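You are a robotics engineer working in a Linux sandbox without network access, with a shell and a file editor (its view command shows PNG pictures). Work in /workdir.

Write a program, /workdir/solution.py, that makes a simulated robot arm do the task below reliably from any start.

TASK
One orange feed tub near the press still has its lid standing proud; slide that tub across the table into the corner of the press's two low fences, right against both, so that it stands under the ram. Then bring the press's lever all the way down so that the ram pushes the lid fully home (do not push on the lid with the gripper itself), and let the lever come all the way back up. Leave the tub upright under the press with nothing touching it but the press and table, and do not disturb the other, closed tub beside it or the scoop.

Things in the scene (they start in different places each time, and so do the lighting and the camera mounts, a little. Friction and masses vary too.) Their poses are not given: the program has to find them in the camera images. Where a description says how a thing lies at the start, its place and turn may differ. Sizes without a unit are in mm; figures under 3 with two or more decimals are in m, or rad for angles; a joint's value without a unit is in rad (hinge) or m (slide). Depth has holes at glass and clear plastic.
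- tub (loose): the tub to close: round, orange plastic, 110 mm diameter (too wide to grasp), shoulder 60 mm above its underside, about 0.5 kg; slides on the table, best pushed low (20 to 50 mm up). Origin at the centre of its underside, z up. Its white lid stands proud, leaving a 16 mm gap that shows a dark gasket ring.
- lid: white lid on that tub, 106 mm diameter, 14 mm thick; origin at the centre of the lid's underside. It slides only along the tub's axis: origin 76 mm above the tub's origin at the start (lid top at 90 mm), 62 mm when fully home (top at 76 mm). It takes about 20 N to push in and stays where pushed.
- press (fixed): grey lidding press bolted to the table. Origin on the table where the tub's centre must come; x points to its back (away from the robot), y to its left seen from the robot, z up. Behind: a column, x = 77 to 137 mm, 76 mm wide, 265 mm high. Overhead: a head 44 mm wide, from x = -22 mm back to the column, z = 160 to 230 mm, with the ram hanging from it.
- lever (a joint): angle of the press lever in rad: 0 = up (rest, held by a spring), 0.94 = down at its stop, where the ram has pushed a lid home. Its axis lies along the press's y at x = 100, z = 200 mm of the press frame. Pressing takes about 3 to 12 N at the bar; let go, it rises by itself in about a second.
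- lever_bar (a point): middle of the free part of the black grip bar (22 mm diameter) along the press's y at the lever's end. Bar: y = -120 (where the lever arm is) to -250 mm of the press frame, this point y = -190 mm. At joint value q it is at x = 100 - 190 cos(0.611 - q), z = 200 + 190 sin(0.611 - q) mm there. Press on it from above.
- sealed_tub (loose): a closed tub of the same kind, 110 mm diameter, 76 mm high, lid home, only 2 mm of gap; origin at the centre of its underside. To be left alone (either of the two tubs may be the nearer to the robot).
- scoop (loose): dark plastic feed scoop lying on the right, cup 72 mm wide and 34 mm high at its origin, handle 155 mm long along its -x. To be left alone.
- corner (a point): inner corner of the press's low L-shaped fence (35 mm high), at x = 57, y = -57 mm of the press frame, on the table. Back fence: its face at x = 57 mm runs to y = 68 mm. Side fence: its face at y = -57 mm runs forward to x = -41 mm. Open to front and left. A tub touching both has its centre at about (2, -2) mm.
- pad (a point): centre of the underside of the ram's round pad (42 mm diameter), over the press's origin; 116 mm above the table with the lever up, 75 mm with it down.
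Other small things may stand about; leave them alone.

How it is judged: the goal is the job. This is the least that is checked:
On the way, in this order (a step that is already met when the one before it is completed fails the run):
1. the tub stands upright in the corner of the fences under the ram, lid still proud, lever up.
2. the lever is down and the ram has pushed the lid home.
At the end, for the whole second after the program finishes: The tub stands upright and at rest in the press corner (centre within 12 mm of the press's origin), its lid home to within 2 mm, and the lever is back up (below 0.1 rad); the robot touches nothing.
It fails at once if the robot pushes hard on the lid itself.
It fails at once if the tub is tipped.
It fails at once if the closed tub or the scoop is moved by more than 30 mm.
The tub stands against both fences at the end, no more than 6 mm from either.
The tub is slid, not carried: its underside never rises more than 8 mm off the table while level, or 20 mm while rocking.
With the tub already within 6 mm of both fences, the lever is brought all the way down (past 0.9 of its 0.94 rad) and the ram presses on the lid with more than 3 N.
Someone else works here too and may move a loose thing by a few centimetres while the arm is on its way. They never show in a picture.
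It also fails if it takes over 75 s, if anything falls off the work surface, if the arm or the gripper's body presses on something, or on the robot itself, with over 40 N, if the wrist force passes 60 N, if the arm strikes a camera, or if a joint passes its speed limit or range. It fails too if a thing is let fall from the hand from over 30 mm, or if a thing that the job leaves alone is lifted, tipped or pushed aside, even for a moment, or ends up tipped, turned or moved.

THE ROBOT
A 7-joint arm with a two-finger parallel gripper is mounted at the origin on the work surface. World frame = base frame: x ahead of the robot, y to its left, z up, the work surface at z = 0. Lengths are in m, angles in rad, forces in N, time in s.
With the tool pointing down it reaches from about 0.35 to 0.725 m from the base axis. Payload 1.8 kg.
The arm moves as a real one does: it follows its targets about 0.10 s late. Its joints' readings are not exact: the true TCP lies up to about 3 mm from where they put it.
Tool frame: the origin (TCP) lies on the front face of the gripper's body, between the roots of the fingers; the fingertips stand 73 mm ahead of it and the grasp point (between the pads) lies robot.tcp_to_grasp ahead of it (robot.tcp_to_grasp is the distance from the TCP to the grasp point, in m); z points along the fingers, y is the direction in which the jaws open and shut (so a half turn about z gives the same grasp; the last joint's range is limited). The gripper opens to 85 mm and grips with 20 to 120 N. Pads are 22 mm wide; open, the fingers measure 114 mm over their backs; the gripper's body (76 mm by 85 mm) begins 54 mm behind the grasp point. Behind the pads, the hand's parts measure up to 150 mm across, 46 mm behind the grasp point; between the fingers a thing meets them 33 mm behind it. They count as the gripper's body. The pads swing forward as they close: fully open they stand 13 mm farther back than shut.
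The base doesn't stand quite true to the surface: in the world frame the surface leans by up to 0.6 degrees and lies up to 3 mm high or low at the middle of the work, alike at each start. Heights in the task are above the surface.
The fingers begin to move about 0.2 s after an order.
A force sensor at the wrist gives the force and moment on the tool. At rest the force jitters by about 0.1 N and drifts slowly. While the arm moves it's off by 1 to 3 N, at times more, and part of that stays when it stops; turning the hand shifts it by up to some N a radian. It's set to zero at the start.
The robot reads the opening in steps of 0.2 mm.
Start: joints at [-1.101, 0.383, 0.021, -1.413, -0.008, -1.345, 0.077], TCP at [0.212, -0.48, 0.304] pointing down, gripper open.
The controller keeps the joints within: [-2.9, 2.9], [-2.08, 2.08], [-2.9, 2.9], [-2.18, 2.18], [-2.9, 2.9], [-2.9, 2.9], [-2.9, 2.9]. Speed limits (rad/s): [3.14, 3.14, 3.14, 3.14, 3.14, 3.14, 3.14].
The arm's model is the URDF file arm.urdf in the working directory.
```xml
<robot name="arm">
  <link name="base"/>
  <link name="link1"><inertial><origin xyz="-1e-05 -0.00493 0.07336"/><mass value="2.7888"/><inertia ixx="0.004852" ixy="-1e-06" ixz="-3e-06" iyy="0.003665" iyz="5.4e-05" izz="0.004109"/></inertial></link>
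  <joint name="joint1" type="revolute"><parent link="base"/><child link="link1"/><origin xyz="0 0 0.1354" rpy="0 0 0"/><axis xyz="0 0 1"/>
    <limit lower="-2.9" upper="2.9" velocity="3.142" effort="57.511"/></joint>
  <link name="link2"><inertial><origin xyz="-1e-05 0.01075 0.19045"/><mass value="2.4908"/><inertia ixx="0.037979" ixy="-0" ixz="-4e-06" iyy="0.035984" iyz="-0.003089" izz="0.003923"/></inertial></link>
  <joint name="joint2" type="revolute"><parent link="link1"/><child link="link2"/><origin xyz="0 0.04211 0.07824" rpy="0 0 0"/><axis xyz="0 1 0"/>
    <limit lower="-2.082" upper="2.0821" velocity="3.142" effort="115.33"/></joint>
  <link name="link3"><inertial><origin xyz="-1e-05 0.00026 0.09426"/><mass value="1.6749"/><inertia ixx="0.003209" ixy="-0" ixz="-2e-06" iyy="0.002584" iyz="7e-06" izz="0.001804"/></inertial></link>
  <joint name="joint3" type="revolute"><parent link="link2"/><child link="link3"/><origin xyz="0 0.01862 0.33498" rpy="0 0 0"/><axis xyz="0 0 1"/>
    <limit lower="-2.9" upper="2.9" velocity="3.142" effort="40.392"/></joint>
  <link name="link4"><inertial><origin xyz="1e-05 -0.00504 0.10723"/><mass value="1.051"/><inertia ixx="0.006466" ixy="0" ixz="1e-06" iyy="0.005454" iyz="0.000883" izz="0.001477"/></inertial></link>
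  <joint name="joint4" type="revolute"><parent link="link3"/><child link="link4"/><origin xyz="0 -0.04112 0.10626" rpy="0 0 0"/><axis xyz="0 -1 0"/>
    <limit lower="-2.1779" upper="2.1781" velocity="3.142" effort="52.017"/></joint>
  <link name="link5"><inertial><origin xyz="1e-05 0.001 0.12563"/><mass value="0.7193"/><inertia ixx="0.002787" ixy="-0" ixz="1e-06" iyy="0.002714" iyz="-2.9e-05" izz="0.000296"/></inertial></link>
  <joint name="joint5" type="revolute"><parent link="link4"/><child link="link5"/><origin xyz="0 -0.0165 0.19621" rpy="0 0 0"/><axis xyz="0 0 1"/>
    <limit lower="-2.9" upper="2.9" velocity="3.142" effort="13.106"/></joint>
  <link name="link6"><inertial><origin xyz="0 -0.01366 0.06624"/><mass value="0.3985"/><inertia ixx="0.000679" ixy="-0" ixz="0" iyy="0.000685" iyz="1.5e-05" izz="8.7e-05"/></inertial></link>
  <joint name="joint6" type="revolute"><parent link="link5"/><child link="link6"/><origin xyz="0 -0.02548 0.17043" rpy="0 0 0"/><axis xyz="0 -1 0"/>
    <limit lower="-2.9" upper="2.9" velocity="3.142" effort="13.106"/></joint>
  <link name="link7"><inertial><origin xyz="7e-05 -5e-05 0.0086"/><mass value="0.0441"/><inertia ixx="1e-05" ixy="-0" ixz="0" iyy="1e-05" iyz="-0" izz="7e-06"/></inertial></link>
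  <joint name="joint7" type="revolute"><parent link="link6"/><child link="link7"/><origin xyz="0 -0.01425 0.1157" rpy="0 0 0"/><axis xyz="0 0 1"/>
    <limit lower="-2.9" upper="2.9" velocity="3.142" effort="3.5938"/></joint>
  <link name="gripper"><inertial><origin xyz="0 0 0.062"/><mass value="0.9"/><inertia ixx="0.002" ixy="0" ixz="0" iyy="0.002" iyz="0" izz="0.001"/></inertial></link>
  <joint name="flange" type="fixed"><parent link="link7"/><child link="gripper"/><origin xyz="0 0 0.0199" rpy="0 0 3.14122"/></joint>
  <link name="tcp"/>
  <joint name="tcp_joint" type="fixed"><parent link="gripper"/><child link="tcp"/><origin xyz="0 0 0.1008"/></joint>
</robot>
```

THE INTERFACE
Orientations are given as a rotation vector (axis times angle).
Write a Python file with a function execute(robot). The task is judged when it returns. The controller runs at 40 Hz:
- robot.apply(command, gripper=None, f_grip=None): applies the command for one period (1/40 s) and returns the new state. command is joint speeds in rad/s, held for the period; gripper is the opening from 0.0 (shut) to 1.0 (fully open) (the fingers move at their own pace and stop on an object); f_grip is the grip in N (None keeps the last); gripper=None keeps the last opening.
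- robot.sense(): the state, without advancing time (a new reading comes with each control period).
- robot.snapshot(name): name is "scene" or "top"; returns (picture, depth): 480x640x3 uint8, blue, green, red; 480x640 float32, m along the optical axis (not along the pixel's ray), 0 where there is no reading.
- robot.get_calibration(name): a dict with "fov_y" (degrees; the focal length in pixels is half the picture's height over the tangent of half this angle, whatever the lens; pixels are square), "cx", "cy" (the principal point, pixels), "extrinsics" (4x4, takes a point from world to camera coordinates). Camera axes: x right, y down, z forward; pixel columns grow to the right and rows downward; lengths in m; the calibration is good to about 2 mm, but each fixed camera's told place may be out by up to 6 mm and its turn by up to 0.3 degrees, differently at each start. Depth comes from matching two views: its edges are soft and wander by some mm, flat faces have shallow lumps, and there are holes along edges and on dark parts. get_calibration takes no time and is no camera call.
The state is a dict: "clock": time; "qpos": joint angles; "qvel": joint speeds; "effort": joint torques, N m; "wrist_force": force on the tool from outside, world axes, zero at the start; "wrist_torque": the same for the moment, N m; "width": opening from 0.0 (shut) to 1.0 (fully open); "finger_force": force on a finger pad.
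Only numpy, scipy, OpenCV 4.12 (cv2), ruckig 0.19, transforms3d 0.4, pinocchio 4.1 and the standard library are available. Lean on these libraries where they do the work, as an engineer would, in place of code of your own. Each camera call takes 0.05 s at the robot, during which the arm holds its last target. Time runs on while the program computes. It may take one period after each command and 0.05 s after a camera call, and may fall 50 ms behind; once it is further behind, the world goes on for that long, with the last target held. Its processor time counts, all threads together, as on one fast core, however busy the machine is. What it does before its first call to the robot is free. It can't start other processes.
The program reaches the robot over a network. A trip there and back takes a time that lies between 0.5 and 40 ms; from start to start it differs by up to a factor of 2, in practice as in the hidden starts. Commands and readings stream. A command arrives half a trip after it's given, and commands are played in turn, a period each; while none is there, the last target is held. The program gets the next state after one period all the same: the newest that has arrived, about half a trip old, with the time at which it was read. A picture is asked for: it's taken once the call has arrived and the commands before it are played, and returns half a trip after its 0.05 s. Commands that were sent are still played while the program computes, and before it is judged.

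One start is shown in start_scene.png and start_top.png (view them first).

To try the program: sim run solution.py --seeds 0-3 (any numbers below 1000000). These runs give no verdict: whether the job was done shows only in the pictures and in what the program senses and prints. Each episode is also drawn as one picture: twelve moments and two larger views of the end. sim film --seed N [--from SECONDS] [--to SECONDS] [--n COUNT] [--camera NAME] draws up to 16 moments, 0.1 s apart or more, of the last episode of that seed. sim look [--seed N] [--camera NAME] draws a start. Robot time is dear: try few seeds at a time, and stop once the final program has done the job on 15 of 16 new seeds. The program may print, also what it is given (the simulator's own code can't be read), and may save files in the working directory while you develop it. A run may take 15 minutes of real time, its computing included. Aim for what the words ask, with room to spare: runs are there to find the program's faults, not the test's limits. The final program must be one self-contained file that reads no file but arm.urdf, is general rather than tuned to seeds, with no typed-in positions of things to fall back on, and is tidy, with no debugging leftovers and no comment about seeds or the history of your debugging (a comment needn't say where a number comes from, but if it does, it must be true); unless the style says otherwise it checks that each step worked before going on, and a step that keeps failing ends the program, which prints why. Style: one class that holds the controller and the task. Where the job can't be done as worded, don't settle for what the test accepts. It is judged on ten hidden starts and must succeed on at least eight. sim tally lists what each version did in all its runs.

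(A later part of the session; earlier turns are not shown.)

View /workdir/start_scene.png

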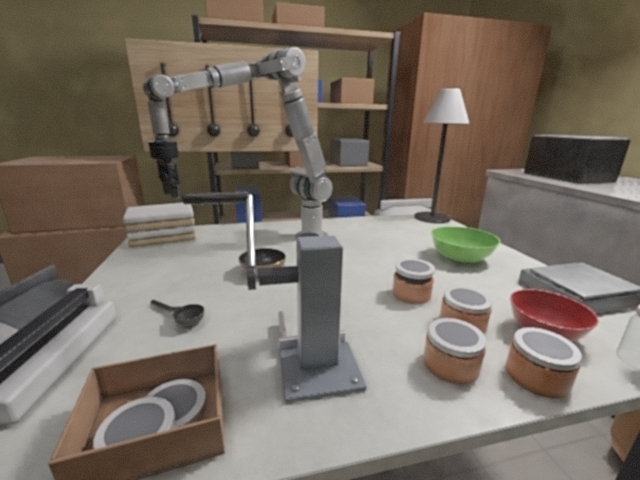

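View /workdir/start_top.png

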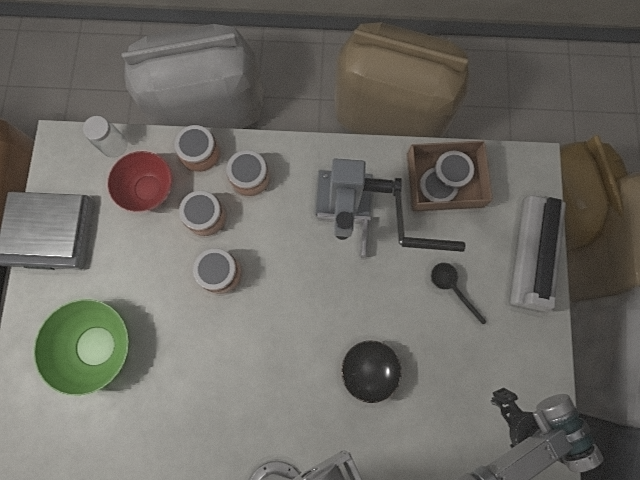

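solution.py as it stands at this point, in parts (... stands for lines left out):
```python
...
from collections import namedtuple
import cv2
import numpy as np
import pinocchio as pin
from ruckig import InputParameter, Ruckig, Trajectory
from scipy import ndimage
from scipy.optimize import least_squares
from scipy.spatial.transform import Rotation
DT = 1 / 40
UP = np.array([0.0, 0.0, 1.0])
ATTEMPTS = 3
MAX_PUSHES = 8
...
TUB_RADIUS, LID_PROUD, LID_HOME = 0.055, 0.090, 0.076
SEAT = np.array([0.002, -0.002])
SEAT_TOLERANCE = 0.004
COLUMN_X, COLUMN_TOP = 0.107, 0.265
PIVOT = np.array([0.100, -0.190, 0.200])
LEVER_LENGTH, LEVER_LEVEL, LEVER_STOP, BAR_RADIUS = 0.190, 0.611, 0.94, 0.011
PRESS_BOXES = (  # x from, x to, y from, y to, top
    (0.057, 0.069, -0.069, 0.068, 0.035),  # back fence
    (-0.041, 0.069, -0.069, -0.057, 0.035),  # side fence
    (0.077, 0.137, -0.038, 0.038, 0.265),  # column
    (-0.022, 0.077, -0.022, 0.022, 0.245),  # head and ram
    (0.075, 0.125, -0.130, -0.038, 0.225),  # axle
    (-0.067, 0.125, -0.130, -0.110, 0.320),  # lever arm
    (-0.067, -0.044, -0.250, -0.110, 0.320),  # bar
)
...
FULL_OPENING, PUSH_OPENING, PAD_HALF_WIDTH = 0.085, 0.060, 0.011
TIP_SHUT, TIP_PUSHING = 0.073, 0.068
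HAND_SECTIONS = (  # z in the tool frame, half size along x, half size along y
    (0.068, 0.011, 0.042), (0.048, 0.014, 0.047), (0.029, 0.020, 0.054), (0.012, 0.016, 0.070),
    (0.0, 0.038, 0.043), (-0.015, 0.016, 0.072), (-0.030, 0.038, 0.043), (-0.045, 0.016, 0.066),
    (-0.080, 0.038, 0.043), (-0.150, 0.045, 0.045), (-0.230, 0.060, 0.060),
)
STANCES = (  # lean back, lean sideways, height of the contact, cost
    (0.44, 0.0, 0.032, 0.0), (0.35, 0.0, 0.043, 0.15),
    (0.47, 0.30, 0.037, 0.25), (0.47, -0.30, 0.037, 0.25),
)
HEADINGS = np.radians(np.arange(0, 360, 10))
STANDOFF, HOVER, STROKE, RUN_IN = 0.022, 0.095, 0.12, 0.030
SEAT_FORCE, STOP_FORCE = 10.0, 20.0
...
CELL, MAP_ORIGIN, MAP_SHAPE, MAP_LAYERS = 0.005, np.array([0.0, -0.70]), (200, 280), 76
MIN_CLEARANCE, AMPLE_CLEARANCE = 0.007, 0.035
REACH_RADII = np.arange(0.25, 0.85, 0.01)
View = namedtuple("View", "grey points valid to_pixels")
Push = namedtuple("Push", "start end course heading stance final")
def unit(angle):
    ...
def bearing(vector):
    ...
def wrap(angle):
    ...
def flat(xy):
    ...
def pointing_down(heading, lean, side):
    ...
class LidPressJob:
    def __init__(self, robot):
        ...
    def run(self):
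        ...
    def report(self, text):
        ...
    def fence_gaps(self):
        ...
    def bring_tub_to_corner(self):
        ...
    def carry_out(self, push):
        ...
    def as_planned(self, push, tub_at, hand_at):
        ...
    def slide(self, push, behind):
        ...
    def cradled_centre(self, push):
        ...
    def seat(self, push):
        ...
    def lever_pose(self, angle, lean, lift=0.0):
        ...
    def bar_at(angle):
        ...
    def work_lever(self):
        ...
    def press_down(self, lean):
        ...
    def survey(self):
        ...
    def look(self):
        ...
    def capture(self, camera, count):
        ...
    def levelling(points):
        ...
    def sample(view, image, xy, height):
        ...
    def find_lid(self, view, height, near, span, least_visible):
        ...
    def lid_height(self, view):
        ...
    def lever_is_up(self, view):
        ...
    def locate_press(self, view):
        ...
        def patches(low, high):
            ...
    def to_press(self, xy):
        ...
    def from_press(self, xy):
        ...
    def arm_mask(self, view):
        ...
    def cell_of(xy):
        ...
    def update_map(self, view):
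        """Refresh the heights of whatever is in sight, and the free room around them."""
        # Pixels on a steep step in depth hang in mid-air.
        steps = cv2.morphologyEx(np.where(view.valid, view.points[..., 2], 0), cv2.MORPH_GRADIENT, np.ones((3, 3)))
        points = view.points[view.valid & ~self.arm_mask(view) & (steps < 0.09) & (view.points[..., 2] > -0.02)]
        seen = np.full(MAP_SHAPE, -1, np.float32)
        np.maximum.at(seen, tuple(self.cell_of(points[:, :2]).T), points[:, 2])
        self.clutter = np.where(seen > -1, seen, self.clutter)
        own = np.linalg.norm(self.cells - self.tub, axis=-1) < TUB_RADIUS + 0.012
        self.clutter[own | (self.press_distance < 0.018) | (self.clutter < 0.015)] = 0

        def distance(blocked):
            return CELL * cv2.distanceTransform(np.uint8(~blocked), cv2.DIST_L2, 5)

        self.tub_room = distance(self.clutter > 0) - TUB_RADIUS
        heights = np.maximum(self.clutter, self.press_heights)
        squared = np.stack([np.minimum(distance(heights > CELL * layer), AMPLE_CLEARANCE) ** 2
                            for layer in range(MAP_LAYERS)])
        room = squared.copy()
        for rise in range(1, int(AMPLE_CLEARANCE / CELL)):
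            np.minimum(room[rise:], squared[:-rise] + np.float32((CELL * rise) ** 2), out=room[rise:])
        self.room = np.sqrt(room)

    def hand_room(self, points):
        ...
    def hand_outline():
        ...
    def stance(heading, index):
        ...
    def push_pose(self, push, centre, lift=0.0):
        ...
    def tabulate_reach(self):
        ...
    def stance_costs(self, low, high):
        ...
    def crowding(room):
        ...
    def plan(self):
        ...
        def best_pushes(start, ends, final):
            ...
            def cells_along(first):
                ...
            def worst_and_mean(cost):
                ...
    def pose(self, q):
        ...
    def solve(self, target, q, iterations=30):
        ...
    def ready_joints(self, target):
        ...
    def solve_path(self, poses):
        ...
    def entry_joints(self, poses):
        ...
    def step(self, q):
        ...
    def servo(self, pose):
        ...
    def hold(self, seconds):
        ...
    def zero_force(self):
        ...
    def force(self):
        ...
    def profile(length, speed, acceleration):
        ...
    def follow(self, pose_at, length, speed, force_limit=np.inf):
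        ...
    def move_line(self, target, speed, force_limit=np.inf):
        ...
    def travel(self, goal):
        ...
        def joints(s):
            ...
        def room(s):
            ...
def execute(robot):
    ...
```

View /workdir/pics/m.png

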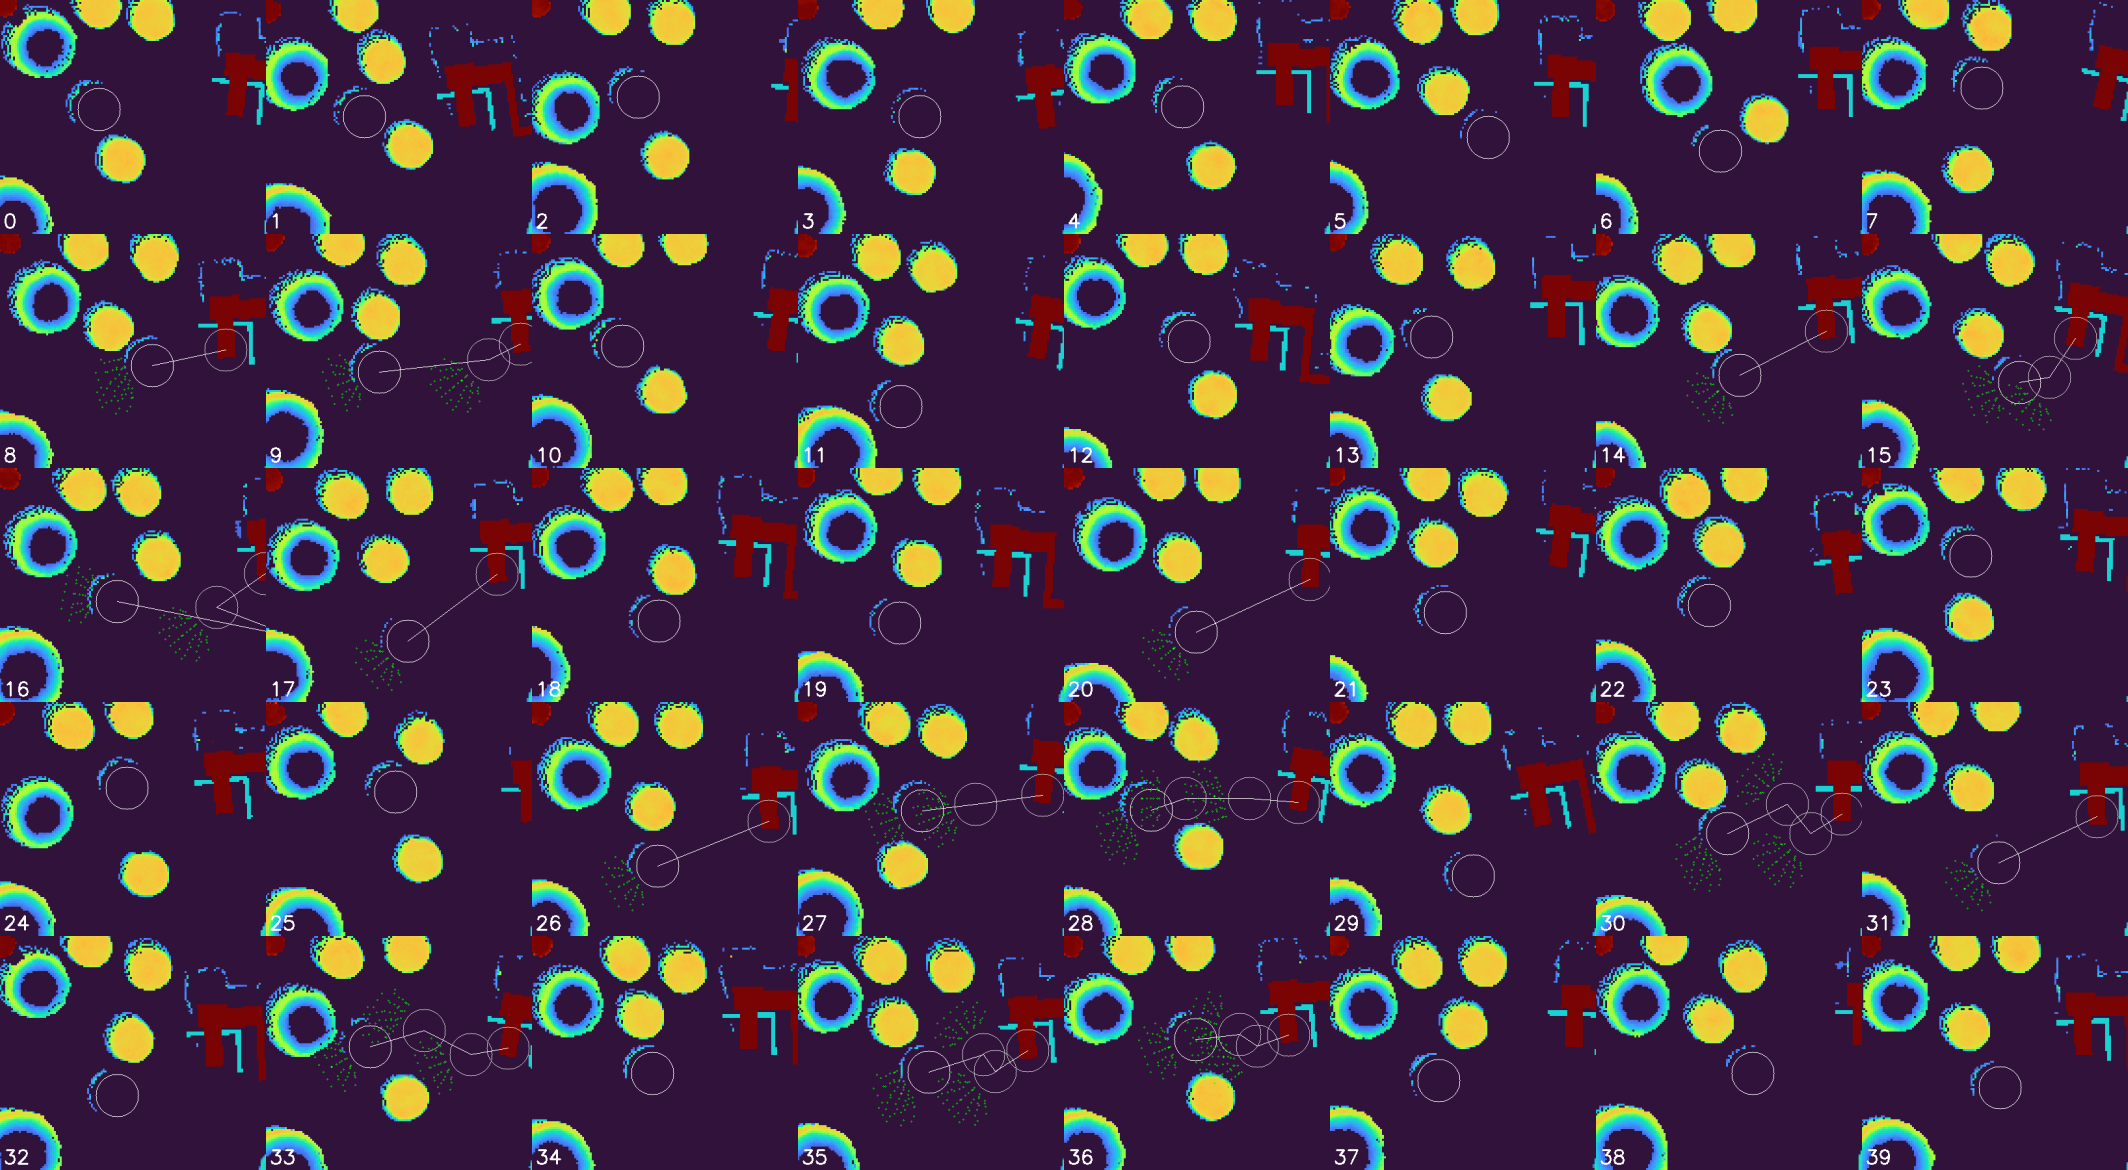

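```bash
cd /workdir; python3 - <<'E'
s=open('solution.py').read()
a=s.index("        # Pixels on a steep step");b=s.index("        seen = np.full(MAP_SHAPE")
s=s[:a]+'''        # Pixels on the flank of a step in depth hang in mid-air: keep only its upper side.
        z = np.where(view.valid, view.points[..., 2], 0)
        flank = (cv2.dilate(z, np.ones((5, 5))) > z + 0.018) | (cv2.dilate(z, np.ones((11, 11))) > z + 0.1)
        points = view.points[view.valid & ~flank & ~self.arm_mask(view) & (z > -0.02)]
'''+s[b:]
open('solution.py','w').write(s)
E
OMP_NUM_THREADS=1 OPENBLAS_NUM_THREADS=1 python3 off.py
```

View /workdir/pics/m.png

```text
0 0.2 0.4 [ 0.623 -0.073] -6 [-4. -1.]  | c-66 h-74 s0 L92 room 32/29 q3 0.0 q6 1.33 | c-99 h-104 s2 L171 room 29/51 q3 0.1 q6 1.11 | c-71 h-64 s0 L98 room 20/111 q3 0.1 q6 0.80
no way to the corner leaves the other things untouched
1 0.2 0.4 [0.596 0.015] 8 [ 3. -6.] 
2 0.2 0.6 [ 0.608 -0.142] -6 [-6.  3.]  | c-83 h-74 s1 L139 room 7/45 q3 0.0 q6 1.21 | c-113 h-104 s1 L188 room 34/57 q3 0.0 q6 1.17 | c-58 h-54 s0 L106 room 21/130 q3 0.1 q6 0.59
3 0.2 0.2 [ 0.592 -0.106] 8 [-0.  2.]  | c-111 h-118 s1 L235 room 35/36 q3 0.0 q6 1.18 | c-72 h-58 s0 L104 room 22/151 q3 0.1 q6 0.48
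4 0.2 0.2 [ 0.649 -0.034] 1 [-2. -2.]  | c-90 h-91 s1 L148 room 31/50 q3 0.0 q6 1.22 | c-79 h-71 s3 L114 room 25/43 q3 0.1 q6 1.30
5 0.2 0.1 [ 0.618 -0.06 ] -2 [-0. -1.]  | c-67 h-58 s0 L197 room 21/47 q3 0.1 q6 0.69
no way to the corner leaves the other things untouched
6 0.1 0.5 [ 0.639 -0.058] 1 [ 2. -0.] 
7 0.1 0.2 [ 0.641 -0.087] -12 [-3.  3.]  | c-91 h-78 s2 L204 room 26/41 q3 0.1 q6 0.86 | c-70 h-58 s0 L110 room 25/152 q3 0.1 q6 0.82
8 0.1 0.1 [ 0.602 -0.05 ] 3 [-0.  0.]  | c-81 h-73 s2 L193 room 21/30 q3 0.2 q6 0.42
9 0.1 0.1 [ 0.617 -0.123] 5 [ 0. -0.]  | c-95 h-85 s0 L280 room 34/30 q3 0.1 q6 0.87 | c-54 h-55 s0 L107 room 22/169 q3 0.1 q6 0.49
10 0.1 0.5 [ 0.62  -0.096] -9 [-0.  0.]  | c-59 h-61 s1 L161 room 31/36 q3 0.0 q6 1.17 | c-108 h-101 s2 L168 room 27/65 q3 0.1 q6 1.07 | c-67 h-61 s0 L97 room 25/109 q3 0.1 q6 0.78
11 0.1 0.2 [ 0.602 -0.084] -10 [-0.  0.]  | c-107 h-100 s3 L99 room 19/39 q3 0.0 q6 1.52 | c-44 h-50 s0 L323 room 22/102 q3 0.1 q6 0.64
no way to the corner leaves the other things untouched
12 0.1 0.2 [0.595 0.03 ] -5 [ 0. -0.] 
13 0.1 0.2 [ 0.653 -0.051] 0 [-0.  0.]  | c-94 h-80 s1 L211 room 9/40 q3 0.0 q6 1.08 | c-74 h-60 s0 L113 room 21/108 q3 0.1 q6 0.75
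14 0.1 0.1 [ 0.652 -0.061] 6 [-0. -0.]  | c-69 h-56 s0 L249 room 22/29 q3 0.1 q6 0.60
15 0.1 0.1 [ 0.633 -0.018] -11 [ 0. -0.]  | c-41 h-39 s0 L183 room 21/40 q3 0.1 q6 0.62
16 0.1 0.1 [ 0.629 -0.151] 5 [-0. -0.]  | c-122 h-115 s0 L136 room 32/32 q3 0.0 q6 1.29 | c-68 h-55 s0 L291 room 22/43 q3 0.1 q6 0.49
17 0.2 0.1 [ 0.627 -0.063] 3 [-0.  0.]  | c-56 h-53 s0 L285 room 22/86 q3 0.1 q6 0.57
18 0.2 0.4 [ 0.639 -0.01 ] -5 [-0.  0.]  | c-108 h-95 s0 L78 room 29/20 q3 0.0 q6 1.21 | c-46 h-45 s0 L96 room 35/25 q3 0.1 q6 0.62 | c-28 h-35 s1 L123 room 15/25 q3 0.1 q6 0.56
19 0.2 0.1 [0.615 0.008] -4 [-0.  0.]  | c-95 h-96 s0 L91 room 35/45 q3 0.0 q6 1.29 | c-49 h-56 s0 L213 room 21/42 q3 0.1 q6 0.76
20 0.2 0.1 [ 0.615 -0.101] -3 [ 0. -0.]  | c-62 h-57 s0 L321 room 21/69 q3 0.1 q6 0.64
21 0.2 0.1 [ 0.666 -0.056] -8 [-0.  0.]  | c-57 h-52 s0 L320 room 22/54 q3 0.1 q6 0.76
22 0.2 0.2 [ 0.599 -0.103] 8 [ 0. -0.]  | c-98 h-98 s0 L246 room 30/45 q3 0.1 q6 1.02 | c-70 h-58 s0 L109 room 22/43 q3 0.1 q6 0.49
23 0.2 0.4 [ 0.653 -0.042] -4 [0. 0.]  | c-81 h-76 s1 L93 room 17/55 IKFAIL | c-116 h-106 s2 L121 room 35/60 IKFAIL | c-68 h-56 s0 L100 room 21/49 q3 0.1 q6 0.76
24 0.1 0.4 [ 0.634 -0.043] 6 [ 0. -0.]  | c-99 h-86 s1 L46 room 35/72 q3 0.0 q6 1.33 | c-128 h-116 s2 L142 room 35/73 q3 0.1 q6 1.14 | c-75 h-66 s3 L87 room 12/77 q3 0.1 q6 1.12
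25 0.1 0.4 [ 0.613 -0.146] 4 [0. 0.]  | c-115 h-104 s2 L74 room 35/32 q3 0.1 q6 1.19 | c-112 h-114 s1 L190 room 25/33 q3 0.0 q6 1.21 | c-76 h-64 s1 L99 room 21/95 q3 0.1 q6 0.67
26 0.2 0.1 [ 0.595 -0.078] 4 [0. 0.]  | c-72 h-64 s0 L308 room 26/27 q3 0.1 q6 0.64
27 0.2 0.1 [ 0.661 -0.097] -6 [ 0. -0.]  | c-93 h-94 s1 L185 room 29/40 q3 0.0 q6 1.21 | c-55 h-54 s0 L143 room 22/138 q3 0.1 q6 0.71
28 0.2 0.4 [ 0.642 -0.071] -10 [-0. -0.]  | c-53 h-50 s0 L97 room 30/32 q3 0.0 q6 1.14 | c-85 h-70 s1 L290 room 11/26 q3 0.0 q6 0.99
29 0.2 0.1 [ 0.603 -0.013] 11 [-0. -0.]  | c-61 h-61 s0 L229 room 22/50 q3 0.1 q6 0.59
30 0.2 0.1 [ 0.613 -0.101] 0 [ 0. -0.]  | c-80 h-70 s2 L297 room 25/21 q3 0.2 q6 0.36
31 0.1 0.1 [ 0.605 -0.072] 3 [ 0. -0.]  | c-68 h-63 s0 L277 room 26/82 q3 0.1 q6 0.66
32 0.2 0.1 [ 0.586 -0.02 ] 3 [ 0. -0.]  | c-101 h-93 s0 L97 room 35/35 q3 0.1 q6 1.12 | c-57 h-53 s0 L188 room 22/46 q3 0.1 q6 0.57
33 0.1 0.5 [ 0.612 -0.091] -11 [0. 0.]  | c-41 h-29 s1 L43 room 32/37 q3 0.1 q6 0.89 | c-86 h-79 s1 L136 room 24/42 q3 0.0 q6 1.24 | c-84 h-69 s3 L184 room 27/54 q3 0.0 q6 1.32
34 0.2 0.1 [ 0.63  -0.026] 1 [-0. -0.]  | c-73 h-61 s0 L259 room 21/32 q3 0.1 q6 0.74
35 0.2 0.1 [ 0.606 -0.059] 6 [-0. -0.]  | c-95 h-86 s2 L156 room 35/36 q3 0.1 q6 0.66 | c-67 h-56 s0 L111 room 22/153 q3 0.1 q6 0.54
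36 0.2 0.4 [ 0.647 -0.046] 6 [-0.  0.]  | c-102 h-106 s1 L160 room 30/35 q3 0.0 q6 1.26 | c-76 h-66 s3 L85 room 5/66 q3 0.1 q6 1.14
37 0.1 0.1 [ 0.635 -0.094] -3 [-0.  0.]  | c-109 h-107 s0 L73 room 35/40 q3 0.0 q6 1.40 | c-62 h-57 s0 L307 room 26/36 q3 0.1 q6 0.68
38 0.2 0.1 [ 0.64 -0.15] -1 [-0. -0.]  | c-71 h-59 s0 L292 room 21/44 q3 0.1 q6 0.63
39 0.1 0.1 [ 0.615 -0.037] 3 [-0. -0.]  | c-67 h-63 s0 L237 room 26/51 q3 0.1 q6 0.71
```

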